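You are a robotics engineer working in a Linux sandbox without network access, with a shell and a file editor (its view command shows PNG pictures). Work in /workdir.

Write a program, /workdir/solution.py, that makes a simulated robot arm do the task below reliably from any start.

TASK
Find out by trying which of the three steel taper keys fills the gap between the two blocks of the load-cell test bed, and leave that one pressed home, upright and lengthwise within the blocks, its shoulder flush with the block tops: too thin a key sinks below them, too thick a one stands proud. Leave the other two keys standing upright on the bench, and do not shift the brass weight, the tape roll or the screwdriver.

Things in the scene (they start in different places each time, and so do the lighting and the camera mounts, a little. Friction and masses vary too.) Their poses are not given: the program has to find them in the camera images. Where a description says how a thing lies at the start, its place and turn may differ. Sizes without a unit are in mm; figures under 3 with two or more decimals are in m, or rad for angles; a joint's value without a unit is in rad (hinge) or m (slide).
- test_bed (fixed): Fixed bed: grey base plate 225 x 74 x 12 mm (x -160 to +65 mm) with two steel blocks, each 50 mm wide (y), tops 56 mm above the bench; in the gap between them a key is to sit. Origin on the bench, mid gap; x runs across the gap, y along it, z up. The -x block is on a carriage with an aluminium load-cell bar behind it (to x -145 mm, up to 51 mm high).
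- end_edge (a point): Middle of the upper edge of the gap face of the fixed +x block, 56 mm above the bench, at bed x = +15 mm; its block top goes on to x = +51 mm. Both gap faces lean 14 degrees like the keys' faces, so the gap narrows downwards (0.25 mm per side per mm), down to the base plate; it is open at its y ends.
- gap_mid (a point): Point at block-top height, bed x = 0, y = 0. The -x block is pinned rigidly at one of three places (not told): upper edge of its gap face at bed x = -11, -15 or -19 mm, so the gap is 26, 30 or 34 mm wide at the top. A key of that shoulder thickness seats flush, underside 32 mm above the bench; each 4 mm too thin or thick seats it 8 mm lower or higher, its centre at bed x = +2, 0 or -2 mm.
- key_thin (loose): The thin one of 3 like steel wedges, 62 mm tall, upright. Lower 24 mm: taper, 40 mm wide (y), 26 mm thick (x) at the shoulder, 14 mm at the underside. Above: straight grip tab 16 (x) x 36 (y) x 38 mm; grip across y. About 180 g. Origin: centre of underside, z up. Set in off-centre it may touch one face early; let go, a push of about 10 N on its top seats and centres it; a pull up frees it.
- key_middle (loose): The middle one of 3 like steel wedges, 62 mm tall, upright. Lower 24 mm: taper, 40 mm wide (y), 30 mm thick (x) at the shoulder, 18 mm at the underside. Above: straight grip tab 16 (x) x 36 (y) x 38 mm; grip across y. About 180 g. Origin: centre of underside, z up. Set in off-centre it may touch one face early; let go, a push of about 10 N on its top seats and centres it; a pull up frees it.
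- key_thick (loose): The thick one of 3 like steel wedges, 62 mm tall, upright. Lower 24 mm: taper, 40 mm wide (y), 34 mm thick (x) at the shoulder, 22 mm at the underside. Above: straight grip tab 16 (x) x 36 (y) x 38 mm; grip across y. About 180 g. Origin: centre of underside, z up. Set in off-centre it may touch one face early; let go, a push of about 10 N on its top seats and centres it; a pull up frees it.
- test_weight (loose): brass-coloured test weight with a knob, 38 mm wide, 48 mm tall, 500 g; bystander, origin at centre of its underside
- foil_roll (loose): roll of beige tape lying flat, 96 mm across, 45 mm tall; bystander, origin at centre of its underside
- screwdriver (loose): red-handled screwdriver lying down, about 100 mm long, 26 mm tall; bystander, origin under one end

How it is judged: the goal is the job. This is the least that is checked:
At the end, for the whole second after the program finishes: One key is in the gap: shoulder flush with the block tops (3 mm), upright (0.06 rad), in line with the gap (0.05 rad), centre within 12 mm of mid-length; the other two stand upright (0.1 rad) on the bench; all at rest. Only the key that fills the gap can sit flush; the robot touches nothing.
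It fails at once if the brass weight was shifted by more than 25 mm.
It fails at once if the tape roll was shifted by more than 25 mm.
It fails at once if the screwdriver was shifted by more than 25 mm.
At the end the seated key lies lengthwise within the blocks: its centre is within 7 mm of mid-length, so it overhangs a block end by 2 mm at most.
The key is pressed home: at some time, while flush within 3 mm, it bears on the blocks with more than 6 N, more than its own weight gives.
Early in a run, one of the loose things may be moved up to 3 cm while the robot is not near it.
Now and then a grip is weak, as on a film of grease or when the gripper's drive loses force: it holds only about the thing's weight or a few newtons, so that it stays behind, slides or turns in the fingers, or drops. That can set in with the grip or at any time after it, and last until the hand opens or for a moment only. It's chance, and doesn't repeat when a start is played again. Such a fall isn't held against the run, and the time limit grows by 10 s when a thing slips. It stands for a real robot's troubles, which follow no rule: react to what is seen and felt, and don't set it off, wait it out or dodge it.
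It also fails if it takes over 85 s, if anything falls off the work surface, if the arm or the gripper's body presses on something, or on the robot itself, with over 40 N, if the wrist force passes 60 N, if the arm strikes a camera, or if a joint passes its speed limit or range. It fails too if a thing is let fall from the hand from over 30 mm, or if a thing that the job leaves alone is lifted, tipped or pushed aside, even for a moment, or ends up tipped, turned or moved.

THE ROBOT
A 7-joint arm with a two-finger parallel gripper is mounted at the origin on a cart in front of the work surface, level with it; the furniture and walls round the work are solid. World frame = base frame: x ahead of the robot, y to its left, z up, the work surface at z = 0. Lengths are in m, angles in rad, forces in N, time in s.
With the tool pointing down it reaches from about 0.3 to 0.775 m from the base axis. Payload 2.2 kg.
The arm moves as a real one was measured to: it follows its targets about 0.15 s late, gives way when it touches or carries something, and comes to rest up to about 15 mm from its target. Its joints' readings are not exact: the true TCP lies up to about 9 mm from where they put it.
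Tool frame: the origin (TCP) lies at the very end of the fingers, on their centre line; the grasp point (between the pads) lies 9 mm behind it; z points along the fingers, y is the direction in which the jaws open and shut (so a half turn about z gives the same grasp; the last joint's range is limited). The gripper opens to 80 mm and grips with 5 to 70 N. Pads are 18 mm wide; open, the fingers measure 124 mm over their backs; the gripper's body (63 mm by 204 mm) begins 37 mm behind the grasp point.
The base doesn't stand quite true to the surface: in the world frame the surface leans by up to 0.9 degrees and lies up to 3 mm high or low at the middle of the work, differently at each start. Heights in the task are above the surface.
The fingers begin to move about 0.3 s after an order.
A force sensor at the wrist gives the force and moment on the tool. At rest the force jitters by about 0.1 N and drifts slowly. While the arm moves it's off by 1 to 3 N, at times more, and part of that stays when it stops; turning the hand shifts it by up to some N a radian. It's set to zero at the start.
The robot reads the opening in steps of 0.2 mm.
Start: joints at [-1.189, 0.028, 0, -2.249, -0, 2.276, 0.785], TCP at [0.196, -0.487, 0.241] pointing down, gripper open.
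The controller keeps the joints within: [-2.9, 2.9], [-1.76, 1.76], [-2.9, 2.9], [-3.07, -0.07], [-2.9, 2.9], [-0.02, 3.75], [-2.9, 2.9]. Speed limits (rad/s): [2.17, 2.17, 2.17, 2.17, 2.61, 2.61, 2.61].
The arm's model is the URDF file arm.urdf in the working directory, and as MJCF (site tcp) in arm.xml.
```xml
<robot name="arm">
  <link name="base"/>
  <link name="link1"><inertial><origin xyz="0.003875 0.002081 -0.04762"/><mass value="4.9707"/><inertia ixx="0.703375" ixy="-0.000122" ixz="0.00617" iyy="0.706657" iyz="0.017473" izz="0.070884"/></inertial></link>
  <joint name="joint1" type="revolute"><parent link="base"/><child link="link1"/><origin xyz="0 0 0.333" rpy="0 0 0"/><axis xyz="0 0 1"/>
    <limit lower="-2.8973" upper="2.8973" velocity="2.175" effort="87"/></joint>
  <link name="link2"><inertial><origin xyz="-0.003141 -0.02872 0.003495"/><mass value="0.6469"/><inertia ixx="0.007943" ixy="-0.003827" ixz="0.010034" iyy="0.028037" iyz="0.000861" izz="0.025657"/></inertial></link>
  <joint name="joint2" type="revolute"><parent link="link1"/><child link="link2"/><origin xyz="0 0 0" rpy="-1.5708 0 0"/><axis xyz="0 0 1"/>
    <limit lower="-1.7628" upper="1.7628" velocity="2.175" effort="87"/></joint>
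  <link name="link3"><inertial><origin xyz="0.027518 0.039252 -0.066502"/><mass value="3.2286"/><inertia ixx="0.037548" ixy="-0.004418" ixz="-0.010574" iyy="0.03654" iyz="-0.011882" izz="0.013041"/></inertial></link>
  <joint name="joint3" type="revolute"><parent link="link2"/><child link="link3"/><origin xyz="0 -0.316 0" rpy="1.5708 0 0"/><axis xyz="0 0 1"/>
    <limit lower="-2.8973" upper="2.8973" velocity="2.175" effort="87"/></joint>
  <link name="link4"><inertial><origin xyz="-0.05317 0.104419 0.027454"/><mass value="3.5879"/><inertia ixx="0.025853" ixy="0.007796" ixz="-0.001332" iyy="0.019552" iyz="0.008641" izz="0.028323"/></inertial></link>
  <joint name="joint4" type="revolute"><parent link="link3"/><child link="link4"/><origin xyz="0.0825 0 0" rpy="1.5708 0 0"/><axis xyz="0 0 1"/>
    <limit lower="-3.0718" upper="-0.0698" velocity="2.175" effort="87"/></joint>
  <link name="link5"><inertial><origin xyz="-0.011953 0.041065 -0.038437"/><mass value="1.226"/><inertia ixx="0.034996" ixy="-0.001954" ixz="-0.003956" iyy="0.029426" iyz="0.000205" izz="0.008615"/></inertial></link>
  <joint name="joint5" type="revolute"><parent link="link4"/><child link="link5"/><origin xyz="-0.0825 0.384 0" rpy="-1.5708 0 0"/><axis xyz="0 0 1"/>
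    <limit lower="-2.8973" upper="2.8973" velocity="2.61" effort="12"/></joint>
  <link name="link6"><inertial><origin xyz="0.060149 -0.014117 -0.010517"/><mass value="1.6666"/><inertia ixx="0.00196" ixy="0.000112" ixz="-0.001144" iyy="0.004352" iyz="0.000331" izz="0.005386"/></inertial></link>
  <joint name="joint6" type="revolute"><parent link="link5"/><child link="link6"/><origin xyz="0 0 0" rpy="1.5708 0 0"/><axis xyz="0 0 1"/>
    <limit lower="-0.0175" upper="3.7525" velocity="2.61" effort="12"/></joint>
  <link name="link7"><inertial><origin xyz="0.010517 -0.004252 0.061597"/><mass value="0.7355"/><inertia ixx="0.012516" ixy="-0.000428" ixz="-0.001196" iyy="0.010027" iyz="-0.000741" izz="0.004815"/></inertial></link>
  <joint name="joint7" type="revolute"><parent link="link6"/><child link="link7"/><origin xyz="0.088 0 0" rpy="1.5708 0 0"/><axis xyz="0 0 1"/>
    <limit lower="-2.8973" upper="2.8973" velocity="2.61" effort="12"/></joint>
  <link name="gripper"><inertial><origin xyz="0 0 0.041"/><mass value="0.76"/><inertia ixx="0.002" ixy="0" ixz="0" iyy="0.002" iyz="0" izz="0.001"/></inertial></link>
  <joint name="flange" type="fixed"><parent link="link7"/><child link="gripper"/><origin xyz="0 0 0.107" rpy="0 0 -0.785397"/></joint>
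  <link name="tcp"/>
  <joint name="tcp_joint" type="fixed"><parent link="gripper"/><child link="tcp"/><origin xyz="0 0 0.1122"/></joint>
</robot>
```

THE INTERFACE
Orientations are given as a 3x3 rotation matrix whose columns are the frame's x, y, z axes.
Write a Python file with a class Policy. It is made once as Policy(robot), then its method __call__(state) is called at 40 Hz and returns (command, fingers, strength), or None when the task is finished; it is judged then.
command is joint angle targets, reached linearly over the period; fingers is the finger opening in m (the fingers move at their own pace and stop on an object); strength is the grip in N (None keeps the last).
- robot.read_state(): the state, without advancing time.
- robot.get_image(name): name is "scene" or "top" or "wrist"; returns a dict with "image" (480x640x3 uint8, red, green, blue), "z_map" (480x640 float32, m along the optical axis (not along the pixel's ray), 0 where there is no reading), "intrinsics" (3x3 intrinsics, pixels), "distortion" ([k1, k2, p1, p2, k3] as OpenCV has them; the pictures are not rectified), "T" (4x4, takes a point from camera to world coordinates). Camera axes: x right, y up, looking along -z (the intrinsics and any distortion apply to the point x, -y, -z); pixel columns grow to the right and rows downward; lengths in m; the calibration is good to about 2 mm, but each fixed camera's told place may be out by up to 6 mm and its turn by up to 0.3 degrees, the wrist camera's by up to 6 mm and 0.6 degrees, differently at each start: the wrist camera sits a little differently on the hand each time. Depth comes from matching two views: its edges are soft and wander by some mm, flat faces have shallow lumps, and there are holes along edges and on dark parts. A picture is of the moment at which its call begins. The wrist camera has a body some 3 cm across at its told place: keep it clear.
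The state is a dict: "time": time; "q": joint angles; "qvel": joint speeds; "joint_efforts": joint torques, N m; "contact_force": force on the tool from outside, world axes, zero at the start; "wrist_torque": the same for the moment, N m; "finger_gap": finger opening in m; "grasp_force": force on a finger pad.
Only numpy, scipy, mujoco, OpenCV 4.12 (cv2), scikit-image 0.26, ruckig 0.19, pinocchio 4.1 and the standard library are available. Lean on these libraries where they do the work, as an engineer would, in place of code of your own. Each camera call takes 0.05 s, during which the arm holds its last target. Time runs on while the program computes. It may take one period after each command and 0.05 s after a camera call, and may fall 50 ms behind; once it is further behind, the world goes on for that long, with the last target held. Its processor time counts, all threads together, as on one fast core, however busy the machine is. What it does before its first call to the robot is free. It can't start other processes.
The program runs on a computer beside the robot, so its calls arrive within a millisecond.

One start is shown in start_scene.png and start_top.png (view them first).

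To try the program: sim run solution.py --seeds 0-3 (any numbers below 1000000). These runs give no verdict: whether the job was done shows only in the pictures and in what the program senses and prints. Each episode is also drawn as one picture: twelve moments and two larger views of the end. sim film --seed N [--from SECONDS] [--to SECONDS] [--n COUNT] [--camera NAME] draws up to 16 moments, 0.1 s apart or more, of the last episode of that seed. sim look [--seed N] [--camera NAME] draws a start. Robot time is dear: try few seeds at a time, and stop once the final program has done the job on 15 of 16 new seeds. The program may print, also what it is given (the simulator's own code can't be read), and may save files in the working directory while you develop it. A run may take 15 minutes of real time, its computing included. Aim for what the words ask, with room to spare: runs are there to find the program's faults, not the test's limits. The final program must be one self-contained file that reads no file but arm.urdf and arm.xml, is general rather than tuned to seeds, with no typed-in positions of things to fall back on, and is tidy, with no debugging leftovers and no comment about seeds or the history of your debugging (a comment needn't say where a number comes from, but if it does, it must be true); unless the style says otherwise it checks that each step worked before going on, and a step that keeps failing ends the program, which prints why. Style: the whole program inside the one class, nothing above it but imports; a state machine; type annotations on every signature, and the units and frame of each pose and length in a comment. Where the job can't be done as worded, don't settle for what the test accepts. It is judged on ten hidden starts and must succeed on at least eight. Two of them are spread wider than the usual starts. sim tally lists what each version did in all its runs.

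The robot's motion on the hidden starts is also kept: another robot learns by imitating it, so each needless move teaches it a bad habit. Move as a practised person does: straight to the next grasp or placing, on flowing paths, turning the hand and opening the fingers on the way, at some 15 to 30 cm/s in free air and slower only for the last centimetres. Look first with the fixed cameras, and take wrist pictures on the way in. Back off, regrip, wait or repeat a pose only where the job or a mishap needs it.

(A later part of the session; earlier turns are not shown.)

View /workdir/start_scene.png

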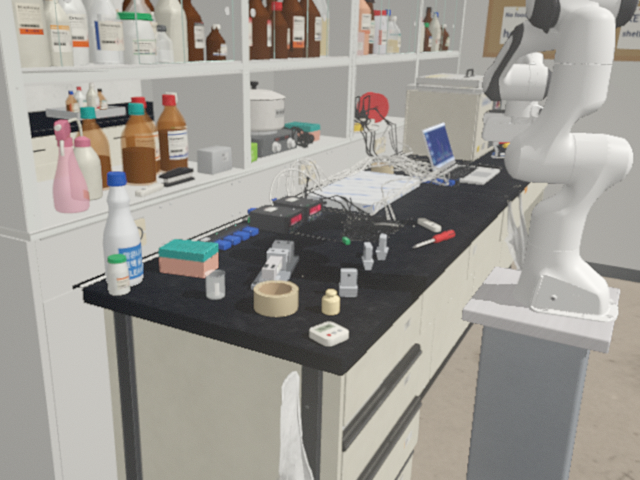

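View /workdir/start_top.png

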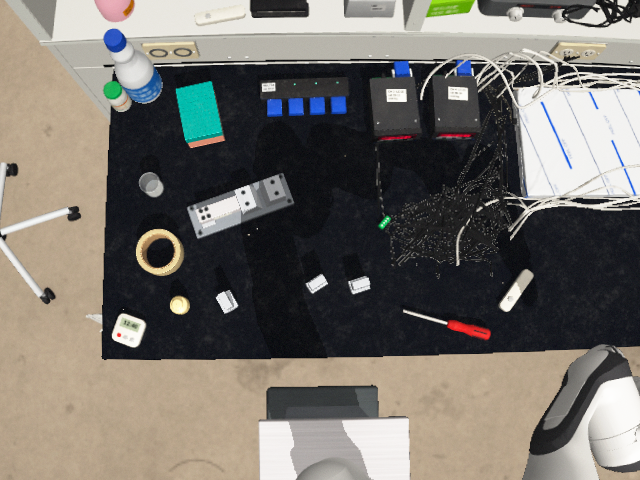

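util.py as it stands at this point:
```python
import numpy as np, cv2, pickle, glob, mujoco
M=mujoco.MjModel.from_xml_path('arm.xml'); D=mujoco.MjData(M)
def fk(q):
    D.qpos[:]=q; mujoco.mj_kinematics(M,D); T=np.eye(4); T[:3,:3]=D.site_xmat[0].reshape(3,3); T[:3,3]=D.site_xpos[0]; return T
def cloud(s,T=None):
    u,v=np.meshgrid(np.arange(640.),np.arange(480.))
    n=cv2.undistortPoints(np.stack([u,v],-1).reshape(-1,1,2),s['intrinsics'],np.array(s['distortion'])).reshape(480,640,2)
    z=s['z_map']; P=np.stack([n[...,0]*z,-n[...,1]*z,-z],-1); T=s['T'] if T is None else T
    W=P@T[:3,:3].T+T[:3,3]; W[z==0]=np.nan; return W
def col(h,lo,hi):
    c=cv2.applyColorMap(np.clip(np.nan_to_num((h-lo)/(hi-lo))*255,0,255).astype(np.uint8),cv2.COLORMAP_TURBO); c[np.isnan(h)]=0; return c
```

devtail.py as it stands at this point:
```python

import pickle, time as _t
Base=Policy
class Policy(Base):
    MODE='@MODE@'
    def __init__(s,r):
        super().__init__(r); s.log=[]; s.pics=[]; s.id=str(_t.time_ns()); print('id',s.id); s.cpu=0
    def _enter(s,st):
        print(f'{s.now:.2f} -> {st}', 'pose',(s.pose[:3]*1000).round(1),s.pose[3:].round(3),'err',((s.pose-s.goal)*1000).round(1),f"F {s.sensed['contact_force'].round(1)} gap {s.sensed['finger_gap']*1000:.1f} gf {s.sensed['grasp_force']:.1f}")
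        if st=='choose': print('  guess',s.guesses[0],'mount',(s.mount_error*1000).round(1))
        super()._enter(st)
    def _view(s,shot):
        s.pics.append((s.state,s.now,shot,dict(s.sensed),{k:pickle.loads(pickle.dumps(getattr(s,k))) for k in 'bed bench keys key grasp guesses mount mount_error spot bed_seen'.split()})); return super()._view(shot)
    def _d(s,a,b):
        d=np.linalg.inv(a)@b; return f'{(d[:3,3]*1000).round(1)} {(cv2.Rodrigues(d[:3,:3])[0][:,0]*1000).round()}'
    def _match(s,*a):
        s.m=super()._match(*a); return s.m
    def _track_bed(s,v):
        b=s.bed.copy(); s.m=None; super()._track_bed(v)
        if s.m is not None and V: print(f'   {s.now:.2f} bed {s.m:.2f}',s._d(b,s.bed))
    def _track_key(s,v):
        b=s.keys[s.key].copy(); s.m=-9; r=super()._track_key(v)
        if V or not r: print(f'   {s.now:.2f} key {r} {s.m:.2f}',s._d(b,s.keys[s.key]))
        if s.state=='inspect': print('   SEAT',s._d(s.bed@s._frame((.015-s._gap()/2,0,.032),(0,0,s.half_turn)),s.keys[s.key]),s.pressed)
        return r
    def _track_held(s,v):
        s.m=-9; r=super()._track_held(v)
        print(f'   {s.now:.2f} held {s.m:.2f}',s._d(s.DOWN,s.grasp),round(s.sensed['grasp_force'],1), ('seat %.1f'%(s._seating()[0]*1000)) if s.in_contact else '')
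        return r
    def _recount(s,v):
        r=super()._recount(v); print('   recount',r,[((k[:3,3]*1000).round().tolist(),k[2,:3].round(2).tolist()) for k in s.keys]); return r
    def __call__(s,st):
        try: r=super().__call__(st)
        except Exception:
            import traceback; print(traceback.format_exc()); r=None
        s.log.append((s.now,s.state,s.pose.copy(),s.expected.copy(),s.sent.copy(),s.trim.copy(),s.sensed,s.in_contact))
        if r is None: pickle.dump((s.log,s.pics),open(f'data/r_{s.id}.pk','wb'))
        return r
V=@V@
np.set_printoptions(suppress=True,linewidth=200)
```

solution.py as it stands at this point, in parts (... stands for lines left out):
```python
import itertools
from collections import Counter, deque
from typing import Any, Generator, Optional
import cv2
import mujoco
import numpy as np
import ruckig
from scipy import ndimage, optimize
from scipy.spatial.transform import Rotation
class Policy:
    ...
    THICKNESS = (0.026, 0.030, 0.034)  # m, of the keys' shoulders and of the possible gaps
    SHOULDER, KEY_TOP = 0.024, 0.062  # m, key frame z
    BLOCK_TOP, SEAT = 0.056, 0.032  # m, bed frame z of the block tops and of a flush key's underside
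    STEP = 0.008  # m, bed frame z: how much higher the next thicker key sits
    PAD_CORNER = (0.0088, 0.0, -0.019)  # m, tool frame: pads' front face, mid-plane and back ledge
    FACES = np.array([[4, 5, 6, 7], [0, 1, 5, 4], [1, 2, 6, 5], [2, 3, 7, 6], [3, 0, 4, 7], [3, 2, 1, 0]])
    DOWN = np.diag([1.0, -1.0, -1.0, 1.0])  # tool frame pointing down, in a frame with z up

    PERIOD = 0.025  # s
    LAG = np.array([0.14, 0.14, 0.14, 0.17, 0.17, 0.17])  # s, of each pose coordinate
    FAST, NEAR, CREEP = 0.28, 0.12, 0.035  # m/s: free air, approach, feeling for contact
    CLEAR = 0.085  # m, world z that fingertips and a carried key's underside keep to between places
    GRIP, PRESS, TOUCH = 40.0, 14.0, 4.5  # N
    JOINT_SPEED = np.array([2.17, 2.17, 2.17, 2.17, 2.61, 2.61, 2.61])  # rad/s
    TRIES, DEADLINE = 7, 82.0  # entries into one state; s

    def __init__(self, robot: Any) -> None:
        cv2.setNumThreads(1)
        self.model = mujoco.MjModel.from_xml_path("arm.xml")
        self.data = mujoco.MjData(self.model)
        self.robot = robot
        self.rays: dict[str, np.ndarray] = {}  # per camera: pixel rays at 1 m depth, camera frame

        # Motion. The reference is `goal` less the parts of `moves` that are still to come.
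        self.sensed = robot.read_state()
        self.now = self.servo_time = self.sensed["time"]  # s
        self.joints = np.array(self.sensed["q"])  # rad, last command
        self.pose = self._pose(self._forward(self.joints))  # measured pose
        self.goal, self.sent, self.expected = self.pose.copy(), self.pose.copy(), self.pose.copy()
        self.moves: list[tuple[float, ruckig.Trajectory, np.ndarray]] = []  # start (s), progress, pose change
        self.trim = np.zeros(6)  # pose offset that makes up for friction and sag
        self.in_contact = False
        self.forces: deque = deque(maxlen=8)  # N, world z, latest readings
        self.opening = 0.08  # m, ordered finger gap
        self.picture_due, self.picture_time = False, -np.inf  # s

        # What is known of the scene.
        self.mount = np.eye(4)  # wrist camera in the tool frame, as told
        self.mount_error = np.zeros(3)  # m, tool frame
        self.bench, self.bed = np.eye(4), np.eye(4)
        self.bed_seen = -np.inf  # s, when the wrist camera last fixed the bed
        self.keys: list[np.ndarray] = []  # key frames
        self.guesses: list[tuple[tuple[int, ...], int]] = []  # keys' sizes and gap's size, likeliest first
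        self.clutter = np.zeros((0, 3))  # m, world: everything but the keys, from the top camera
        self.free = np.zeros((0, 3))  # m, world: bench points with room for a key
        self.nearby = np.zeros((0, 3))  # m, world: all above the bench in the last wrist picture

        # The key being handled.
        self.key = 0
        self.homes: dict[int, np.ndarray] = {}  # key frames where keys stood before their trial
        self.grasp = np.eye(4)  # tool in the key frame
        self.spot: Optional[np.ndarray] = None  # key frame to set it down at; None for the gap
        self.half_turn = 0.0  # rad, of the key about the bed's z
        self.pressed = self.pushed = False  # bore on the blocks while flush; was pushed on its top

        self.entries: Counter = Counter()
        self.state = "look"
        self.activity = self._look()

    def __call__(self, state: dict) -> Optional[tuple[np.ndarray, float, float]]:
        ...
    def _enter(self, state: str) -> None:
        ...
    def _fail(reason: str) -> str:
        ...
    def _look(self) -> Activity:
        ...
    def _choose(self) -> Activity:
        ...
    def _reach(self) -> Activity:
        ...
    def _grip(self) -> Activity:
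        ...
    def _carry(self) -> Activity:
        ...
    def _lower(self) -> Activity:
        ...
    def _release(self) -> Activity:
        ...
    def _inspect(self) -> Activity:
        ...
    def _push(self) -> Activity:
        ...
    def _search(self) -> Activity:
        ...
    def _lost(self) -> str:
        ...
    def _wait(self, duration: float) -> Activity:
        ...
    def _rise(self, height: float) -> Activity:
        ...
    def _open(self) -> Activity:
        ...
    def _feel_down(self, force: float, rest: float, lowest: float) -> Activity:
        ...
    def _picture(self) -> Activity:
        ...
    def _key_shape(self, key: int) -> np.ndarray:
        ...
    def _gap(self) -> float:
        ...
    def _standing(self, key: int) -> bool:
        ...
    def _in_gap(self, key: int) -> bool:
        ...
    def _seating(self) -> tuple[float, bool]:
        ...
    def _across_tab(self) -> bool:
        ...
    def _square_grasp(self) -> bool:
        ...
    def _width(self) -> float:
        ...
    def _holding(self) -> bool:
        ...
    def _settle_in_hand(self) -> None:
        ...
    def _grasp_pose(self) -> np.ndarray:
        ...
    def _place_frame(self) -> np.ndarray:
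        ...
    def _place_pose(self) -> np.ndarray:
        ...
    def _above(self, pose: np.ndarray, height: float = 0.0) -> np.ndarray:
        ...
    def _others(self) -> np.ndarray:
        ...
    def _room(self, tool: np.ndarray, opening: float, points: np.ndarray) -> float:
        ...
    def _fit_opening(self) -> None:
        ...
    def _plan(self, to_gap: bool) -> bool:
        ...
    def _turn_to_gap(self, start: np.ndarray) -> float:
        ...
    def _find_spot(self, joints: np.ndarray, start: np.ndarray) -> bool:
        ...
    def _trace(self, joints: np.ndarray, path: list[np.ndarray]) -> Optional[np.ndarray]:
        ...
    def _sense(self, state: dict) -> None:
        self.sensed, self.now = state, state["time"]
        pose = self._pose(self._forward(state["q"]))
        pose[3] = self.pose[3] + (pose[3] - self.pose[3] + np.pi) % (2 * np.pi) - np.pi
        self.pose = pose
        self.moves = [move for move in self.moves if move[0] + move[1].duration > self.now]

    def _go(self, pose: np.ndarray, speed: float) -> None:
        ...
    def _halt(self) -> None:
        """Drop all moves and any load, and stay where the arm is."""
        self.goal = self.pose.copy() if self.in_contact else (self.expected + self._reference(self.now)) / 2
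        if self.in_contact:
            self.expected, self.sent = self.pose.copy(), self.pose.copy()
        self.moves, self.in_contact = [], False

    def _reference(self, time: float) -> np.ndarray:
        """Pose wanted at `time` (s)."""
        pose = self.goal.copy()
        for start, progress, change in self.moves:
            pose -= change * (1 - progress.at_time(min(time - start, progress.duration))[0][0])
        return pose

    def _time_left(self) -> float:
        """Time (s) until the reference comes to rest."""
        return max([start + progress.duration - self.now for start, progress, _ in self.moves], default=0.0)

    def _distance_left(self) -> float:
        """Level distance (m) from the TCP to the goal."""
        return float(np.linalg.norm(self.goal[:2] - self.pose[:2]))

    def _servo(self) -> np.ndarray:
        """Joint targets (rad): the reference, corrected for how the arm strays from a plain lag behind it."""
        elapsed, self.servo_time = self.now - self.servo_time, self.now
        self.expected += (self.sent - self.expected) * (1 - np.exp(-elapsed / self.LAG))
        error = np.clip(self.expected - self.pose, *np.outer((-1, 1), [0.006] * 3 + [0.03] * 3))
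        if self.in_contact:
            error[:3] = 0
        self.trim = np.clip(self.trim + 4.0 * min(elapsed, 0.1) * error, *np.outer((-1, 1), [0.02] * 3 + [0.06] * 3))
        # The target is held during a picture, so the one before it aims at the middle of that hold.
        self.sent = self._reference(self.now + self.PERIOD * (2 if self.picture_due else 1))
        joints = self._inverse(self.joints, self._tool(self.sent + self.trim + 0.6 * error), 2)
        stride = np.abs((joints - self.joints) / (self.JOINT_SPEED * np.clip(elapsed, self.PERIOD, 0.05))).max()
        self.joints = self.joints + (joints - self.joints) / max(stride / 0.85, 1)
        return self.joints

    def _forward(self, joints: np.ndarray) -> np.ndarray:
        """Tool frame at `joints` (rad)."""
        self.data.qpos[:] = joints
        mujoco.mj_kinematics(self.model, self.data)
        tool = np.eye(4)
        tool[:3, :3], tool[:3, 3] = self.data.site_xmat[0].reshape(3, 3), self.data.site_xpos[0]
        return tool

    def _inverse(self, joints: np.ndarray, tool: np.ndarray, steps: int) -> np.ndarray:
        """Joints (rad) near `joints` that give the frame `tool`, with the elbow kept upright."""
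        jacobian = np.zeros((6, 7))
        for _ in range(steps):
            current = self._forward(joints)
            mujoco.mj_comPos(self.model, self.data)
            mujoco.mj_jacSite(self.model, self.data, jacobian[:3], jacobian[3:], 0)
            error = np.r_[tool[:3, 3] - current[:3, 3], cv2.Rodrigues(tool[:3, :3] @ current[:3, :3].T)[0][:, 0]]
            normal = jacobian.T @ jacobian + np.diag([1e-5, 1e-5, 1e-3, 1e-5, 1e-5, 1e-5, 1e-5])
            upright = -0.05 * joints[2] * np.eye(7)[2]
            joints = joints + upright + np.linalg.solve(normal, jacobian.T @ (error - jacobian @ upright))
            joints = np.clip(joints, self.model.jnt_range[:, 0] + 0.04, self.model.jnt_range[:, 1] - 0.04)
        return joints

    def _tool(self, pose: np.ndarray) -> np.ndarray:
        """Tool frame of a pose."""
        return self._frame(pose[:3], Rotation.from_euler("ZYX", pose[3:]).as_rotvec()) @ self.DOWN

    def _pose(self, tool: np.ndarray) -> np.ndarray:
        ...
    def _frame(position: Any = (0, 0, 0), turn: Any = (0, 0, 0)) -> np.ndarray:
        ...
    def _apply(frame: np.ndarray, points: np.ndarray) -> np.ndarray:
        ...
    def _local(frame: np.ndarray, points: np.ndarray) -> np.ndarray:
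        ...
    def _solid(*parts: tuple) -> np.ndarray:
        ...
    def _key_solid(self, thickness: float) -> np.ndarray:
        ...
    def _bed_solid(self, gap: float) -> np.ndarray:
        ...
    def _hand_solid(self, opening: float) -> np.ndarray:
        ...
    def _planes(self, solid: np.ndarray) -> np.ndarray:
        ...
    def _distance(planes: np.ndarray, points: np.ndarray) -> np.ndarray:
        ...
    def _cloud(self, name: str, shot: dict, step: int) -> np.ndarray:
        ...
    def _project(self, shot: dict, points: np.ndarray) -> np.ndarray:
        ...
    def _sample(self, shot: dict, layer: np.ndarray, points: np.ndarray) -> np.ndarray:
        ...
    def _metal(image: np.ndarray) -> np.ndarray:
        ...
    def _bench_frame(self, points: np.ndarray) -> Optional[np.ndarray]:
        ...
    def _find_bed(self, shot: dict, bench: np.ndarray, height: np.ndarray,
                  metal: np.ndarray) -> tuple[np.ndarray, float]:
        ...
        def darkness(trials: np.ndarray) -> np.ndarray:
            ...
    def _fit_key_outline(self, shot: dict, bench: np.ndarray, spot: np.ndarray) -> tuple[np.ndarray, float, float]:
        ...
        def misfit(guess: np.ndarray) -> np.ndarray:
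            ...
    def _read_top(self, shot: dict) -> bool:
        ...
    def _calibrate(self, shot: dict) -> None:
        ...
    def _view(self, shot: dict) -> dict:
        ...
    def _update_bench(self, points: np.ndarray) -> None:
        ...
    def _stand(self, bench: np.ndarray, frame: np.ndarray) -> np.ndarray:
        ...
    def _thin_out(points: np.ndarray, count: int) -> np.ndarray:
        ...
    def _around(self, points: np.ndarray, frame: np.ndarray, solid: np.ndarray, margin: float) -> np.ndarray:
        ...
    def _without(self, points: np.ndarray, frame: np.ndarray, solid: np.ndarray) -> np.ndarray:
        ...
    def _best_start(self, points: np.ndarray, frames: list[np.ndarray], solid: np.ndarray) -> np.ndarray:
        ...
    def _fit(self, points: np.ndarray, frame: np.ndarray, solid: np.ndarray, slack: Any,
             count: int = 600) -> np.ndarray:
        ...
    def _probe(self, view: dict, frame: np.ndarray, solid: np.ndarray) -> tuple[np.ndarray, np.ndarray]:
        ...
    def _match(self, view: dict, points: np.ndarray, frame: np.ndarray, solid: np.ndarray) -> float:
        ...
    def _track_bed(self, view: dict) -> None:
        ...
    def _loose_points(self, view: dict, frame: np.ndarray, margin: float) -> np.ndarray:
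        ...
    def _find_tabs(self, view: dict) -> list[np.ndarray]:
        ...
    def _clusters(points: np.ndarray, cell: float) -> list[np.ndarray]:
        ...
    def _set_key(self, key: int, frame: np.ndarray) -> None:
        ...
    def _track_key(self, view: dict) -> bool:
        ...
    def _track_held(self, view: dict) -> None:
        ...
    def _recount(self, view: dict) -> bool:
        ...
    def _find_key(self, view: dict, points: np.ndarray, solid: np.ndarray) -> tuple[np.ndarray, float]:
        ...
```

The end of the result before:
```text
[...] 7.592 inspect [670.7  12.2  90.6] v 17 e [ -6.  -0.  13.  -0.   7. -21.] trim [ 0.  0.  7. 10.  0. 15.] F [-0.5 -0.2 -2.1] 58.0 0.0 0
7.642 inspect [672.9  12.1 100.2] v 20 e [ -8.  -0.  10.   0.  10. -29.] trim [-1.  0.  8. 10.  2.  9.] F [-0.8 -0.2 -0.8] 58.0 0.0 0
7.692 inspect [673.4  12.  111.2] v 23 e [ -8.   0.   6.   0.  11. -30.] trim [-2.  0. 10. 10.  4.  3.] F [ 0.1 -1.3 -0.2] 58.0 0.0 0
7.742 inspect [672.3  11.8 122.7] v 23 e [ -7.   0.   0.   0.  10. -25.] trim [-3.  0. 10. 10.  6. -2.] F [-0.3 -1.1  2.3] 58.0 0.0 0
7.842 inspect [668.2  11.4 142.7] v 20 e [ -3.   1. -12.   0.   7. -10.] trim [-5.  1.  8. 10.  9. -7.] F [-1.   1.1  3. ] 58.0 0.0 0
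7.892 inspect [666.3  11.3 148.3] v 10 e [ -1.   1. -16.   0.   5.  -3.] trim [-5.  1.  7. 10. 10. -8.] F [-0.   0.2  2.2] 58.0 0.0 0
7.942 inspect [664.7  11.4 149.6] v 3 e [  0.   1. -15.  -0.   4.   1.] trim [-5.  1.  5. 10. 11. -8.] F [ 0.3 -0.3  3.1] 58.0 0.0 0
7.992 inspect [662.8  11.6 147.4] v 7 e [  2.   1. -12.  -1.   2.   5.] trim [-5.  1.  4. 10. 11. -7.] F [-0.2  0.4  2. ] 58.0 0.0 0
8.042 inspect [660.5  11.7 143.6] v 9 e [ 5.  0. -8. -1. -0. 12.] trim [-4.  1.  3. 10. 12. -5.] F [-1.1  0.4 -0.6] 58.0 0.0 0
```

```bash
cd /workdir; cat > sysid.py <<'E'
from util import *
from scipy.optimize import least_squares
np.set_printoptions(precision=3,suppress=True,linewidth=200)
L,P=pickle.load(open('data/p1.pk','rb'))
t=np.array([l[0]['time'] for l in L]); q=np.array([l[0]['q'] for l in L]); qd=np.array([l[0]['qvel'] for l in L]); tau=np.array([l[0]['joint_efforts'] for l in L]); c=np.array([l[1] for l in L])
# command timeline
tt=[];cc=[]
for i in range(1,len(t)-1): tt+=[t[i+1]-.025+1e-6,t[i+1]]; cc+=[c[i-1],c[i]]
tt=np.array(tt);cc=np.array(cc)
qdd=np.gradient(qd,t,axis=0); J=[];G=[];ID=[]
for i in range(len(t)):
    D.qpos[:]=q[i];D.qvel[:]=0; mujoco.mj_forward(M,D); G.append(D.qfrc_bias.copy()); j=np.zeros((6,7)); mujoco.mj_jacSite(M,D,j[:3],j[3:],0); J.append(j)
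    D.qvel[:]=qd[i]; mujoco.mj_forward(M,D); r=np.zeros(7); mujoco.mj_mulM(M,D,r,qdd[i]); ID.append(r+D.qfrc_bias-G[-1])
J=np.array(J);G=np.array(G);ID=np.array(ID)
print((tau-G)[::25]); 
for off in (0,.1122,0.21):
  Jo=J.copy(); Jo[:,:3]+=np.cross(J[:,3:].transpose(0,2,1),[0,0,off]).transpose(0,2,1)
  for d in (0,.025,.05,.075,.1):
    e=np.array([np.interp(t-d,tt,cc[:,k]) for k in range(7)]).T-q
    def cols(v): return [v*np.eye(7)[k] for k in range(7)]+[np.einsum('nij,nik,nk->nj',Jo[:,s],Jo[:,s],v) for s in (slice(0,3),slice(3,6))]
    A=np.stack(cols(e)+cols(-qd)+[np.ones_like(e)*np.eye(7)[k] for k in range(7)],-1).reshape(-1,25); y=(tau-G).ravel()
    x=np.linalg.lstsq(A,y,rcond=None)[0]; print(off,d,np.std(A@x-y).round(3),x[:9].round(1),x[9:18].round(1))
E
python sysid.py
```

```text
[[ 0.343 -0.806  0.359  0.498  0.002  0.081 -0.082]
 [ 2.055 -3.929  1.64  -0.458  0.381  0.353  0.546]
 [ 1.219 -2.186  0.848 -0.266  0.563  0.761  0.555]
 [-1.35   0.777 -1.492  2.077  0.527  0.817  0.453]
 [-0.246 -0.827 -1.813  1.454  0.358  0.318  0.498]
 [ 0.803 -0.4   -0.874  1.717  0.245 -0.064  0.438]
 [ 0.772 -0.398 -0.915  1.715  0.222 -0.06   0.44 ]
 [ 0.772 -0.607 -0.912  0.188  0.22   0.888  0.441]
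 [ 0.778 -1.997 -0.86   1.497  0.207  0.838  0.447]
 [ 0.699 -2.381 -0.896  2.49   0.256  0.637  0.55 ]
 [ 0.33   1.22  -0.764 -0.246  0.071 -1.096  0.389]
 [ 0.207 -1.064 -0.782  1.919  0.203 -0.802  0.474]
 [ 0.228  0.383 -0.806  0.938  0.211 -0.79   0.499]
 [ 0.263 -3.54  -0.703  1.757  0.181  1.111  0.499]
 [ 0.278 -2.543 -0.689  1.647  0.184  1.01   0.474]
 [ 0.748 -2.811 -0.279  1.791 -0.158  1.018 -0.342]
 [ 0.491 -3.5   -0.509  1.634 -0.005  0.288 -0.486]
 [ 0.335 -3.183 -0.669  0.84   0.124 -1.116 -0.39 ]
 [ 0.489 -3.129 -0.546  1.169 -0.032 -0.958 -0.342]
 [ 0.804 -3.338 -0.299  1.356 -0.242 -0.845 -0.457]
 [ 0.797 -3.334 -0.285  1.352 -0.263 -0.868 -0.494]
 [ 0.705  0.604 -0.415 -0.245 -0.284  0.925 -0.492]
 [ 0.685 -1.917 -0.409  1.567 -0.285  0.931 -0.514]
 [ 0.691 -1.916 -0.428  1.598 -0.291  0.947 -0.499]
 [ 0.61  -0.612 -0.482  1.797 -0.285  0.666 -0.495]
 [ 0.622 -0.659 -0.484  1.802 -0.303  0.652 -0.52 ]
 [ 0.365 -0.658 -0.699  1.802 -0.195  0.645 -0.301]
 [ 0.352 -0.659 -0.71   1.796 -0.208  0.645 -0.304]
 [ 0.338 -1.029 -0.713  1.941 -0.203  0.95  -0.304]]
0 0 0.385 [    -2.6     58.9    102.8     13.5 -16965.2     25.2     13.4    265.7      2.6] [ 2.3  9.3 12.   4.2 13.3  2.7  2.3 22.4  0.6]
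0 0.025 0.352 [    -2.4     63.8    104.5     17.4 -15236.2     25.7     15.7    323.4      3.3] [ 2.4  9.5 10.9  4.7 14.   2.3  2.3 22.1  0.7]
0 0.05 0.286 [    10.6     66.1    103.5     21.9 -12789.4     24.7     17.2    419.4      4.5] [ 3.7  9.2 10.4  5.2 14.3  1.6  2.2 22.6  0.8]
0 0.075 0.22 [    24.6     67.2    102.7     25.3 -10872.2     22.7     17.7    529.9      5.7] [ 4.4  8.6 10.5  5.4 13.6  0.8  1.8 19.9  0.8]
0 0.1 0.312 [    -2.6     73.1    108.7     22.6 -11747.1     23.2     17.9    530.       5. ] [ 2.5  8.1 11.4  4.5 14.1  0.2  1.4  7.1  0.6]
0.1122 0 0.379 [    -6.8     43.4     82.4     15.5 -19375.      25.9     10.6    333.2      6. ] [ 1.2  7.4 10.1  4.4  7.1  3.3  1.7 31.9  1.3]
0.1122 0.025 0.337 [    -5.4     44.2     78.8     19.3 -15847.5     26.9     11.9    417.2      8. ] [ 1.5  7.4  6.7  4.9  4.2  3.   1.7 32.8  1.5]
0.1122 0.05 0.24 [   11.3    38.8    67.8    23.4 -9782.8    26.5    11.7   568.9    11.5] [ 2.9  6.9  2.7  5.3  0.1  2.5  1.4 36.1  1.8]
0.1122 0.075 0.058 [   34.4    30.2    54.8    26.4 -2959.9    25.      9.9   762.2    15.5] [ 4.   6.4 -0.7  5.5  0.3  1.8  0.9 35.2  2.1]
0.1122 0.1 0.258 [   12.7    37.5    65.     23.2 -4260.7    25.7     9.8   760.9    15. ] [ 2.2  7.   2.6  4.5  5.8  1.2  0.6 16.4  1.6]
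0.21 0 0.406 [    -2.      33.5     74.1     22.5 -23077.8     23.9      9.9    323.2      6.8] [ 1.6  6.3  4.5  5.3  1.9  3.4  1.5 30.9  1.5]
0.21 0.025 0.374 [     1.6     32.2     69.6     27.4 -19084.7     24.7     11.     400.2      9.2] [ 2.   6.3  0.7  5.8 -3.5  3.3  1.5 31.1  1.8]
0.21 0.05 0.3 [    21.9     22.9     56.5     33.5 -11624.8     24.1     10.3    543.1     13.4] [  3.6   5.7  -3.7   6.3 -10.6   3.    1.1  33.6   2.2]
0.21 0.075 0.214 [   49.9    10.     41.9    38.5 -3054.4    22.6     7.9   718.4    18.1] [ 4.7  5.4 -7.2  6.5 -9.4  2.6  0.6 31.6  2.4]
0.21 0.1 0.34 [   27.9    20.5    56.4    34.5 -6309.3    23.9     8.3   679.4    17. ] [ 2.6  6.4 -3.   5.1 -0.4  2.1  0.4 12.2  1.9]
```

```bash
cd /workdir; cat >> sysid.py <<'E'
print('----')
Jo=J.copy(); Jo[:,:3]+=np.cross(J[:,3:].transpose(0,2,1),[0,0,.1122]).transpose(0,2,1)
Kq=np.array([40,30,50,25,35,25,10.]);Dq=np.array([4,6,5,5,3,2,1.])
for d in (.07,.075,.08,.085,.09):
    e=np.array([np.interp(t-d,tt,cc[:,k]) for k in range(7)]).T-q
    u=Kq*e-Dq*qd+np.einsum('nij,ni->nj',Jo,np.einsum('nik,nk->ni',Jo,e)*([750]*3+[15]*3)-np.einsum('nik,nk->ni',Jo,qd)*([37]*3+[2]*3))
    print(d,(tau-G-u).mean(0),(tau-G-u).std(0))
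    if d==.08: U=u
for k in range(7):
    m=abs(qd[:,k])>.015
    if m.sum()>10:
        A=np.c_[np.sign(qd[m,k]),qd[m,k],np.ones(m.sum())]; x=np.linalg.lstsq(A,(U-ID)[m,k],rcond=None)[0]; print(k+1,m.sum(),(qd[m,k]>0).sum(),x,np.std(A@x-(U-ID)[m,k]))
print('run1')
import sys
for f in sorted(glob.glob('data/r_*')):
  L,P=pickle.load(open(f,'rb')); S=[l[6] for l in L if l[1] in('reach',)]
  t=np.array([s['time'] for s in S]); k=np.r_[True,np.diff(t)>.01]; S=[s for s,a in zip(S,k) if a]; t=t[k]
  q=np.array([s['q'] for s in S]); qd=np.array([s['qvel'] for s in S]); tau=np.array([s['joint_efforts'] for s in S]); qdd=np.gradient(qd,t,axis=0); R=[]
  for i in range(len(t)):
    D.qpos[:]=q[i];D.qvel[:]=qd[i]; mujoco.mj_forward(M,D); r=np.zeros(7); mujoco.mj_mulM(M,D,r,qdd[i]); R.append(tau[i]-r-D.qfrc_bias)
  R=np.array(R)
  for k in range(7): print(k+1,[ (np.median(R[qd[:,k]*s>.015,k]).round(2) if (qd[:,k]*s>.015).sum()>3 else None) for s in (-1,1)])
E
python sysid.py | sed -n '/----/,$p'
```

```text
----
0.07 [-0.058  0.171  0.033  0.006 -0.005 -0.024 -0.093] [0.208 0.122 0.11  0.132 0.038 0.044 0.022]
0.075 [ 0.02   0.189  0.096  0.008 -0.012 -0.022 -0.111] [0.089 0.084 0.147 0.067 0.044 0.04  0.071]
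0.08 [ 0.098  0.208  0.158  0.01  -0.019 -0.021 -0.13 ] [0.236 0.163 0.288 0.17  0.065 0.04  0.136]
0.085 [ 0.177  0.226  0.221  0.012 -0.026 -0.019 -0.148] [0.434 0.273 0.444 0.302 0.091 0.046 0.203]
0.09 [ 0.255  0.245  0.284  0.014 -0.033 -0.018 -0.166] [0.636 0.389 0.603 0.438 0.118 0.056 0.27 ]
1 115 115 [ 0.36  -1.071  0.36 ] 0.33475347079348217
2 304 190 [ 1.29  -0.472 -1.913] 0.44370082774550546
3 43 39 [  1.403 -51.51   -0.636] 0.33276769789212785
4 174 103 [ 0.859 -0.657  0.768] 0.3075503217322109
6 201 125 [ 0.906  0.018 -0.004] 0.08418392659794438
7 239 134 [ 0.524 -0.303  0.125] 0.04868987969371161
run1
1 [np.float64(-0.6), np.float64(0.99)]
2 [np.float64(-2.75), np.float64(-0.44)]
3 [np.float64(-0.7), np.float64(0.83)]
4 [np.float64(-0.11), np.float64(1.75)]
5 [np.float64(-0.57), None]
6 [None, np.float64(1.0)]
7 [None, np.float64(0.46)]
```

```bash
cd /workdir; python - <<'E'
s=open('solution.py').read()
a=s.index('    def _servo(self)'); b=s.index('    def _forward(')
s=s[:a]+'''    def _servo(self) -> np.ndarray:
        """Joint targets (rad) that make the arm follow the reference, one delay behind it."""
        elapsed, self.servo_time = self.now - self.servo_time, self.now
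        if not self.in_contact:
            error = np.clip(self._reference(self.now - self.DELAY) - self.pose, *np.outer((-1, 1), self.STRAY))
            self.trim = np.clip(self.trim + 3.0 * min(elapsed, 0.1) * error, *np.outer((-3, 3), self.STRAY))
        # The target is held during a picture, so the one before it aims at the middle of that hold.
        time = self.now + self.PERIOD * (2 if self.picture_due else 1)
        before, tool, after = (self._tool(self._reference(time + shift * self.PERIOD) + self.trim)
                               for shift in (-1, 0, 1))
        self.joints = self._inverse(self.joints, tool, 2)
        rates = np.linalg.solve(self.jacobian.T @ self.jacobian + self.RELUCTANCE, self.jacobian.T) / self.PERIOD
        early, late = rates @ self._twist(before, tool), rates @ self._twist(tool, after)  # rad/s
        target = self.joints + self._spring_stretch(tool, (early + late) / 2, (late - early) / self.PERIOD)
        stride = np.abs((target - self.target) / (self.JOINT_SPEED * np.clip(elapsed, self.PERIOD, 0.05))).max()
        self.target = self.target + (target - self.target) / max(stride, 1)
        return np.clip(self.target, self.model.jnt_range[:, 0] + 0.02, self.model.jnt_range[:, 1] - 0.02)

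    def _spring_stretch(self, tool: np.ndarray, speed: np.ndarray, acceleration: np.ndarray) -> np.ndarray:
        """How far (rad) the targets must lead the joints for that joint speed and acceleration."""
        flange = self.jacobian.copy()
        flange[:3] += np.cross(flange[3:].T, -0.1122 * tool[:3, 2]).T
        stiffness = np.diag(self.JOINT_SPRING) + flange.T * self.FLANGE_SPRING @ flange
        damping = np.diag(self.JOINT_DAMPER) + flange.T * self.FLANGE_DAMPER @ flange
        inertial = np.zeros(7)  # N m
        mujoco.mj_crb(self.model, self.data)
        mujoco.mj_mulM(self.model, self.data, inertial, acceleration)
        friction = self.FRICTION * np.tanh(speed / 0.02)  # N m
        return np.linalg.solve(stiffness, inertial + damping @ speed + friction)

    @staticmethod
    def _twist(first: np.ndarray, second: np.ndarray) -> np.ndarray:
        """Shift (m) and turn (rad), in world axes, from one frame to another."""
        turn = second[:3, :3] @ first[:3, :3].T
        return np.r_[second[:3, 3] - first[:3, 3], (turn - turn.T)[[2, 0, 1], [1, 2, 0]] / 2]

'''+s[b:]
a=s.index('        jacobian = np.zeros((6, 7))\n        for _ in range(steps)'); b=s.index('            joints = np.clip(joints, self.model.jnt')
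s=s[:a]+'''        jacobian = self.jacobian
        for _ in range(steps):
            error = self._twist(self._forward(joints), tool)
            mujoco.mj_comPos(self.model, self.data)
            mujoco.mj_jacSite(self.model, self.data, jacobian[:3], jacobian[3:], 0)
            upright = -0.05 * joints[2] * np.eye(7)[2]
            joints = joints + upright + np.linalg.solve(jacobian.T @ jacobian + self.RELUCTANCE,
                                                        jacobian.T @ (error - jacobian @ upright))
'''+s[b:]
s=s.replace('''    LAG = np.array([0.14, 0.14, 0.14, 0.17, 0.17, 0.17])  # s, of each pose coordinate
''','')
s=s.replace('''    JOINT_SPEED = np.array([2.17, 2.17, 2.17, 2.17, 2.61, 2.61, 2.61])  # rad/s
    TRIES, DEADLINE = 7, 82.0  # entries into one state; s
''','''    TRIES, DEADLINE = 7, 82.0  # entries into one state; s

    # The arm acts like springs and dampers, at the joints and the flange, pulling it to a delayed target.
    DELAY = 0.075  # s
    JOINT_SPRING = np.array([40.0, 30, 50, 25, 35, 25, 10])  # N m/rad
    JOINT_DAMPER = np.array([4.0, 6, 5, 5, 3, 2, 1])  # N m s/rad
    FLANGE_SPRING = np.repeat([750.0, 15.0], 3)  # N/m, N m/rad
    FLANGE_DAMPER = np.repeat([37.0, 2.0], 3)  # N s/m, N m s/rad
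    FRICTION = np.array([0.7, 1.0, 0.6, 0.8, 0.35, 0.8, 0.42])  # N m
    JOINT_SPEED = np.array([2.17, 2.17, 2.17, 2.17, 2.61, 2.61, 2.61])  # rad/s
    RELUCTANCE = np.diag([1e-5, 1e-5, 1e-3, 1e-5, 1e-5, 1e-5, 1e-5])  # damping of the inverse kinematics
    STRAY = np.repeat([0.005, 0.02], 3)  # m, rad: largest pose error that the trim acts on
''')
s=s.replace('''        self.robot = robot
''','''        self.jacobian = np.zeros((6, 7))  # of the TCP, world axes, from the last inverse kinematics
        self.robot = robot
''',1)
s=s.replace('''  # rad, last command
''','''  # rad, of the reference
        self.target = self.joints.copy()  # rad, last command
''')
s=s.replace("self.goal, self.sent, self.expected = self.pose.copy(), self.pose.copy(), self.pose.copy()","self.goal = self.pose.copy()")
a=s.index('        self.goal = self.pose.copy() if self.in_contact'); b=s.index('        self.moves, self.in_contact = [], False')
s=s[:a]+'        self.goal = self.pose.copy() if self.in_contact else self._reference(self.now)\n'+s[b:]
s=s.replace("move[1].duration > self.now]","move[1].duration > self.now - self.DELAY]")
s=s.replace("progress.at_time(min(time - start, progress.duration))","progress.at_time(min(max(time - start, 0), progress.duration))")
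s=s.replace("return max([start + progress.duration - self.now for start, progress, _ in self.moves], default=0.0)","return max([0.0] + [start + progress.duration - self.now for start, progress, _ in self.moves])")
open('solution.py','w').write(s)
d=open('devtail.py').read().replace("s.expected.copy(),s.sent.copy()","s._reference(s.now-s.DELAY),s.target.copy()"); open('devtail.py','w').write(d)
E
cat > fake.py <<'E'
from util import *
import solution
np.set_printoptions(precision=1,suppress=True,linewidth=220)
class R:
    def __init__(s,fs=1):
        s.m=mujoco.MjModel.from_xml_path('arm.xml'); s.m.opt.timestep=.001; s.d=mujoco.MjData(s.m); s.m.dof_frictionloss[:]=np.array([.8,1.2,.75,.9,.45,.9,.47])*fs
        s.m.dof_solimp[:,:2]=.9999; s.m.dof_solref[:,0]=.004
        s.c=np.array([-1.189, 0.028, 0, -2.249, -0, 2.276, 0.785]); s.d.qpos[:]=s.c; s.buf=[s.c]*74; s.step(s.c,.5); s.d.time=0
    def step(s,c,T=.025):
        n=round(T/.001); J=np.zeros((6,7)); m,d=s.m,s.d
        for i in range(n):
            s.buf.append(s.c+(c-s.c)*(i+1)/n); e=s.buf.pop(0)-d.qpos; mujoco.mj_step1(m,d); mujoco.mj_jacBody(m,d,J[:3],J[3:],m.nbody-1)
            d.qfrc_applied[:]=d.qfrc_bias+[40,30,50,25,35,25,10]*e-[4,6,5,5,3,2,1]*d.qvel+J.T@(np.repeat([750,15],3)*(J@e)-np.repeat([37,2],3)*(J@d.qvel))-J[2]*2.5
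            mujoco.mj_step2(m,d)
        s.c=c
    def read_state(s): return dict(time=s.d.time,q=s.d.qpos.copy(),contact_force=np.zeros(3))
class P(solution.Policy):
    def pic(s):
        s.picture_due=True; yield; s.picture_due=False; s.picture_time=s.now; s.robot.step(s.robot.c,.05); s._sense(s.robot.read_state())
    def till(s,l):
        while s._time_left()>l:
            if s.now>s.picture_time+.3 and s._distance_left()<.14: yield from s.pic()
            yield
    def _look(s):
        s._go(np.array([.46,-.16,.105,-2.1,0,0]),s.FAST); yield from s.till(.6); s._go(s.goal+[.01,-.012,0,0.02,0,0],s.NEAR); yield from s.till(.3)
        s._go(s.goal-[0,0,.06,0,0,0],s.NEAR); yield from s._wait(1.4)
        s._go(s.goal+[0,0,.08,0,0,0],s.FAST); yield from s._wait(.4); s._go(np.array([.7,.05,.127,-1.2,0,0]),s.FAST); yield from s.till(.3); s._go(s.goal-[0,0,.04,0,0,0],s.NEAR); yield from s._wait(1.2)
        return 'done'
if __name__=='__main__':
    r=R(); p=P(r); i=0
    while (c:=p(r.read_state())) is not None:
        if i%3==0: print(f'{p.now:.2f}',p.pose[:3]*1000,((p._reference(p.now-p.DELAY)-p.pose)*1000),(p.trim*1000).round())
        r.step(c[0]); i+=1
E
python fake.py
```

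```text
0.00 [ 195.4 -486.7  240.5] [ 0. -0.  0.  0.  0.  0.] [0. 0. 0. 0. 0. 0.]
0.08 [ 195.4 -486.7  240.5] [ 0. -0.  0.  0. -0. -0.] [ 0. -0.  0.  0. -0. -0.]
0.15 [ 195.3 -486.2  239.9] [ 0.3 -0.2  0.4 -0.6 -1.2  0. ] [ 0. -0.  0. -0. -0.  0.]
0.23 [ 196.7 -483.5  237.7] [ 0.7 -0.7  1.8 -0.6 -4.8  0.1] [ 0. -0.  0. -0. -1.  0.]
0.30 [ 201.3 -477.8  234.1] [ 0.6 -0.8  3.  -0.5 -6.3  0.3] [ 0. -0.  1. -0. -2.  0.]
0.38 [ 209.2 -468.5  229.8] [ 0.4 -0.7  3.5 -0.3 -6.3  0.7] [ 0. -0.  2. -0. -4.  0.]
0.45 [ 219.8 -455.8  224.9] [ 0.3 -0.5  3.  -0.1 -5.3  1.1] [ 0. -1.  2. -0. -5.  0.]
0.53 [ 231.9 -440.9  219.7] [ 0.4 -0.3  1.9  0.1 -3.7  1.2] [ 1. -1.  3. -0. -6.  1.]
0.60 [ 244.3 -425.4  214.6] [ 0.5 -0.3  0.6  0.4 -2.   1.1] [ 1. -1.  3. -0. -7.  1.]
0.68 [ 256.7 -409.7  209.2] [ 0.6 -0.5 -0.5  0.7 -0.5  0.8] [ 1. -1.  3. -0. -7.  1.]
0.75 [ 269.3 -394.   203.5] [ 0.7 -0.7 -1.1  0.8  0.6  0.4] [ 1. -1.  3. -0. -7.  1.]
0.83 [ 281.9 -378.3  197.2] [ 0.6 -0.8 -1.3  0.9  1.   0.1] [ 1. -1.  3.  0. -7.  1.]
0.90 [ 294.5 -362.6  190.8] [ 0.6 -1.  -1.4  1.   1.3 -0.1] [ 1. -1.  2.  0. -6.  1.]
0.98 [ 307.  -347.   184.5] [ 0.7 -1.  -1.5  1.   1.4 -0.3] [ 1. -2.  2.  1. -6.  1.]
1.05 [ 319.6 -331.6  178. ] [ 0.7 -1.  -1.5  1.   1.4 -0.4] [ 2. -2.  2.  1. -6.  1.]
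1.12 [ 332.2 -316.3  171.3] [ 0.6 -0.7 -1.2  1.   1.1 -0.3] [ 2. -2.  1.  1. -5.  1.]
1.20 [ 344.9 -301.   164.5] [ 0.5 -0.4 -0.8  1.   0.7  0.2] [ 2. -2.  1.  1. -5.  1.]
1.27 [ 357.7 -285.8  157.6] [ 0.3 -0.1 -0.3  0.8  0.4  0.8] [ 2. -2.  1.  1. -5.  1.]
1.35 [ 370.3 -270.4  150.6] [0.3 0.  0.2 0.7 0.4 1.2] [ 2. -2.  1.  2. -5.  1.]
1.47 [ 391.3 -244.5  139.3] [ 0.3 -0.   0.8  1.4  0.8  1.9] [ 2. -2.  1.  2. -5.  2.]
1.55 [ 404.3 -228.6  132.8] [-0.1 -0.3  0.8 -1.2  1.2  2.3] [ 2. -2.  1.  2. -4.  3.]
1.62 [ 416.9 -214.3  126.6] [ 0.1  0.5  0.5 -1.   1.5  2.2] [ 2. -2.  2.  2. -4.  3.]
1.70 [ 431.4 -201.4  120.5] [-0.   1.   0.3 -0.9  1.7  2. ] [ 2. -2.  2.  2. -4.  4.]
1.82 [ 454.8 -185.4  111.2] [-0.2  0.6  0.3 -1.   1.8  2.7] [ 2. -2.  2.  1. -3.  4.]
1.90 [ 464.2 -178.7  107.5] [-0.3  0.2  0.4 -1.7  2.   3.5] [ 2. -2.  2.  1. -3.  5.]
1.97 [ 468.8 -174.8  105. ] [-0.4  0.8  0.4 -1.6  2.   3.1] [ 2. -2.  2.  1. -2.  6.]
2.05 [ 470.3 -173.5  101.2] [-0.4  1.3  0.5 -1.3  1.7  1.4] [ 2. -1.  2.  0. -2.  6.]
2.12 [ 470.3 -173.4   94.3] [-0.3  1.4  0.5 -1.5  1.5  0.4] [ 2. -1.  2. -0. -1.  7.]
2.20 [ 470.  -173.3   85.5] [ 0.   1.3  0.5 -1.5  1.3 -0.4] [ 2. -1.  2. -0. -1.  6.]
2.27 [ 469.6 -173.1   76.7] [ 0.4  1.1  0.3 -1.5  1.2 -0.8] [ 2. -0.  2. -1. -1.  6.]
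2.35 [ 469.5 -173.1   68. ] [ 0.5  1.1 -0.  -1.5  1.1 -1.1] [ 2. -0.  2. -1. -1.  6.]
2.42 [ 469.5 -173.1   59.3] [ 0.5  1.1 -0.3 -1.6  1.  -1.2] [ 2.  0.  2. -1. -0.  6.]
2.50 [ 469.5 -173.1   51.5] [ 0.5  1.1 -0.6 -1.6  1.  -1.1] [ 2.  0.  2. -2. -0.  6.]
2.57 [ 469.6 -173.1   46.9] [ 0.4  1.1 -0.7 -1.6  1.  -1. ] [ 2.  1.  2. -2. -0.  5.]
2.65 [ 469.4 -172.9   45.6] [ 0.6  0.9 -0.5 -1.9  1.1 -0.3] [ 2.  1.  2. -3.  0.  5.]
2.72 [ 469.5 -172.7   45.5] [ 0.5  0.7 -0.5 -2.3  1.1 -0.2] [ 2.  1.  2. -3.  0.  5.]
2.80 [ 469.5 -172.4   45.5] [ 0.5  0.4 -0.5 -2.8  1.1 -0.2] [ 3.  1.  2. -4.  1.  5.]
2.87 [ 469.6 -172.2   45.5] [ 0.4  0.2 -0.5 -3.3  1.1 -0.2] [ 3.  1.  2. -4.  1.  5.]
2.95 [ 469.7 -172.1   45.5] [ 0.3  0.1 -0.5 -3.5  1.1 -0.2] [ 3.  1.  1. -5.  1.  5.]
3.02 [ 469.7 -172.    45.5] [ 0.3  0.  -0.5 -3.6  1.1 -0.2] [ 3.  1.  1. -6.  1.  5.]
3.10 [ 469.7 -172.    45.5] [ 0.3  0.  -0.5 -3.6  1.1 -0.2] [ 3.  1.  1. -7.  2.  5.]
3.17 [ 469.7 -172.    45.5] [ 0.3  0.  -0.5 -3.6  1.1 -0.2] [ 3.  1.  1. -8.  2.  5.]
3.25 [ 469.7 -172.    45.5] [ 0.3  0.  -0.5 -3.6  1.1 -0.2] [ 3.  1.  1. -8.  2.  5.]
3.32 [ 469.7 -172.    45.5] [ 0.3  0.  -0.5 -3.6  1.1 -0.2] [ 3.  1.  1. -9.  2.  5.]
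3.40 [ 469.7 -172.    45.6] [ 0.3  0.  -0.2 -3.6  1.  -0.4] [  3.   1.   1. -10.   3.   5.]
3.47 [ 470.5 -172.3   47.8] [-0.5  0.3  0.6 -3.6  0.7 -2.4] [  3.   1.   1. -11.   3.   4.]
3.55 [ 471.3 -172.6   54.5] [-1.3  0.6  1.5 -3.6  0.6 -3.2] [  3.   1.   1. -12.   3.   4.]
3.62 [ 471.9 -172.9   66.2] [-1.9  0.9  2.1 -3.6  0.7 -3.2] [  2.   2.   2. -12.   3.   3.]
3.70 [ 472.  -172.9   81.1] [-2.   0.9  2.4 -3.5  0.9 -2.7] [  2.   2.   2. -13.   3.   2.]
3.77 [ 471.8 -172.9   96.7] [-1.8  0.9  2.1 -3.4  1.1 -1.9] [  2.   2.   3. -14.   4.   2.]
3.85 [ 472.3 -171.8  110.5] [-1.6  0.5  1.5 -2.9  1.3 -1.2] [  1.   2.   3. -15.   4.   1.]
3.92 [ 475.1 -167.8  119.7] [-1.2 -0.5  0.9 -0.4  1.5 -0.8] [  1.   2.   3. -15.   4.   1.]
4.00 [ 481.5 -160.2  124. ] [-1.  -1.6  0.3  5.2  1.5 -0.5] [  1.   2.   3. -14.   4.   1.]
4.07 [ 491.3 -149.5  125.5] [-0.5 -2.4 -0.4  8.4  1.6 -0.4] [  1.   1.   3. -13.   5.   1.]
4.15 [ 504.1 -136.4  126.3] [ 0.2 -2.5 -1.   9.7  1.6 -0.6] [  1.   1.   3. -11.   5.   1.]
4.22 [ 518.4 -122.3  126.9] [ 0.8 -2.2 -1.4  9.6  1.6 -0.7] [ 1.  0.  3. -8.  6.  1.]
4.30 [ 533.1 -108.4  127.1] [ 1.2 -1.4 -1.6  8.6  1.7 -0.8] [ 1. -0.  2. -6.  6.  1.]
4.37 [548.2 -94.7 127.1] [ 1.3 -0.6 -1.4  7.   1.8 -0.7] [ 1. -0.  2. -5.  6.  0.]
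4.45 [563.4 -80.8 126.7] [ 1.1  0.1 -0.9  5.2  1.8 -0.4] [ 1. -0.  2. -3.  7.  0.]
4.52 [578.9 -66.7 126.3] [ 0.8  0.5 -0.3  3.5  1.9  0.1] [ 2. -0.  2. -2.  7.  0.]
4.60 [594.4 -52.2 125.8] [0.4 0.7 0.3 1.9 1.9 0.5] [ 2. -0.  2. -2.  8.  0.]
4.72 [620.3 -27.7 125.6] [-0.3  0.4  0.8 -1.2  1.9  1.2] [ 2.  0.  2. -2.  8.  1.]
4.80 [635.8 -12.6 125.7] [-0.7 -0.1  0.7 -0.2  1.9  1.4] [ 2.  0.  2. -2.  9.  1.]
4.87 [650.4   1.5 125.7] [-0.2  0.5  0.8 -0.3  1.8  2.1] [ 1.  0.  2. -2.  9.  1.]
4.95 [665.2  15.5 126.2] [-0.1  0.8  0.5 -0.2  1.8  2.2] [ 1.  0.  2. -2. 10.  2.]
5.08 [686.2  35.8 127.3] [-0.1  0.8 -0.4 -0.3  1.1  1.7] [ 1.  1.  2. -2. 10.  3.]
5.15 [694.1  43.5 127.4] [-0.   0.8 -0.5  1.   0.5  1.7] [ 1.  1.  2. -2. 10.  3.]
5.23 [698.6  47.7 126.1] [-0.1  0.9 -0.2  1.6 -0.6  1.2] [ 1.  1.  2. -2. 10.  3.]
5.30 [699.8  49.  121.4] [ 0.1  0.9  0.3  2.1 -2.4  2.5] [ 1.  1.  2. -1. 10.  4.]
5.38 [699.8  49.2 113.3] [ 0.2  0.8  0.6  3.2 -3.4  3.1] [ 1.  1.  2. -1.  9.  4.]
5.45 [699.7  49.2 104.3] [ 0.3  0.8  0.6  3.6 -3.7  3. ] [ 2.  2.  3. -0.  8.  5.]
5.53 [699.7  49.2  95.8] [ 0.3  0.8  0.4  3.6 -3.5  2.4] [2. 2. 3. 1. 7. 6.]
5.60 [699.6  49.3  89.7] [ 0.4  0.7  0.1  3.6 -3.2  1.6] [2. 2. 3. 2. 7. 6.]
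5.68 [699.6  49.4  87.5] [ 0.4  0.6 -0.2  3.3 -3.1  1.1] [2. 2. 3. 2. 6. 6.]
5.75 [699.6  49.7  87.4] [ 0.4  0.3 -0.4  2.9 -3.1  1.3] [2. 2. 3. 3. 5. 7.]
5.83 [699.5  50.   87.4] [ 0.5 -0.  -0.4  2.5 -3.1  1.3] [2. 2. 3. 4. 5. 7.]
5.90 [699.5  50.2  87.4] [ 0.5 -0.2 -0.4  2.2 -3.1  1.3] [2. 2. 2. 4. 4. 7.]
5.98 [699.5  50.4  87.4] [ 0.5 -0.4 -0.4  2.  -3.1  1.3] [2. 2. 2. 5. 3. 8.]
6.05 [699.5  50.4  87.4] [ 0.5 -0.4 -0.4  2.  -3.1  1.3] [2. 2. 2. 5. 2. 8.]
6.13 [699.5  50.4  87.4] [ 0.5 -0.4 -0.4  2.  -3.1  1.3] [2. 2. 2. 6. 2. 8.]
6.20 [699.5  50.4  87.4] [ 0.5 -0.4 -0.4  2.  -3.1  1.3] [3. 2. 2. 6. 1. 8.]
```

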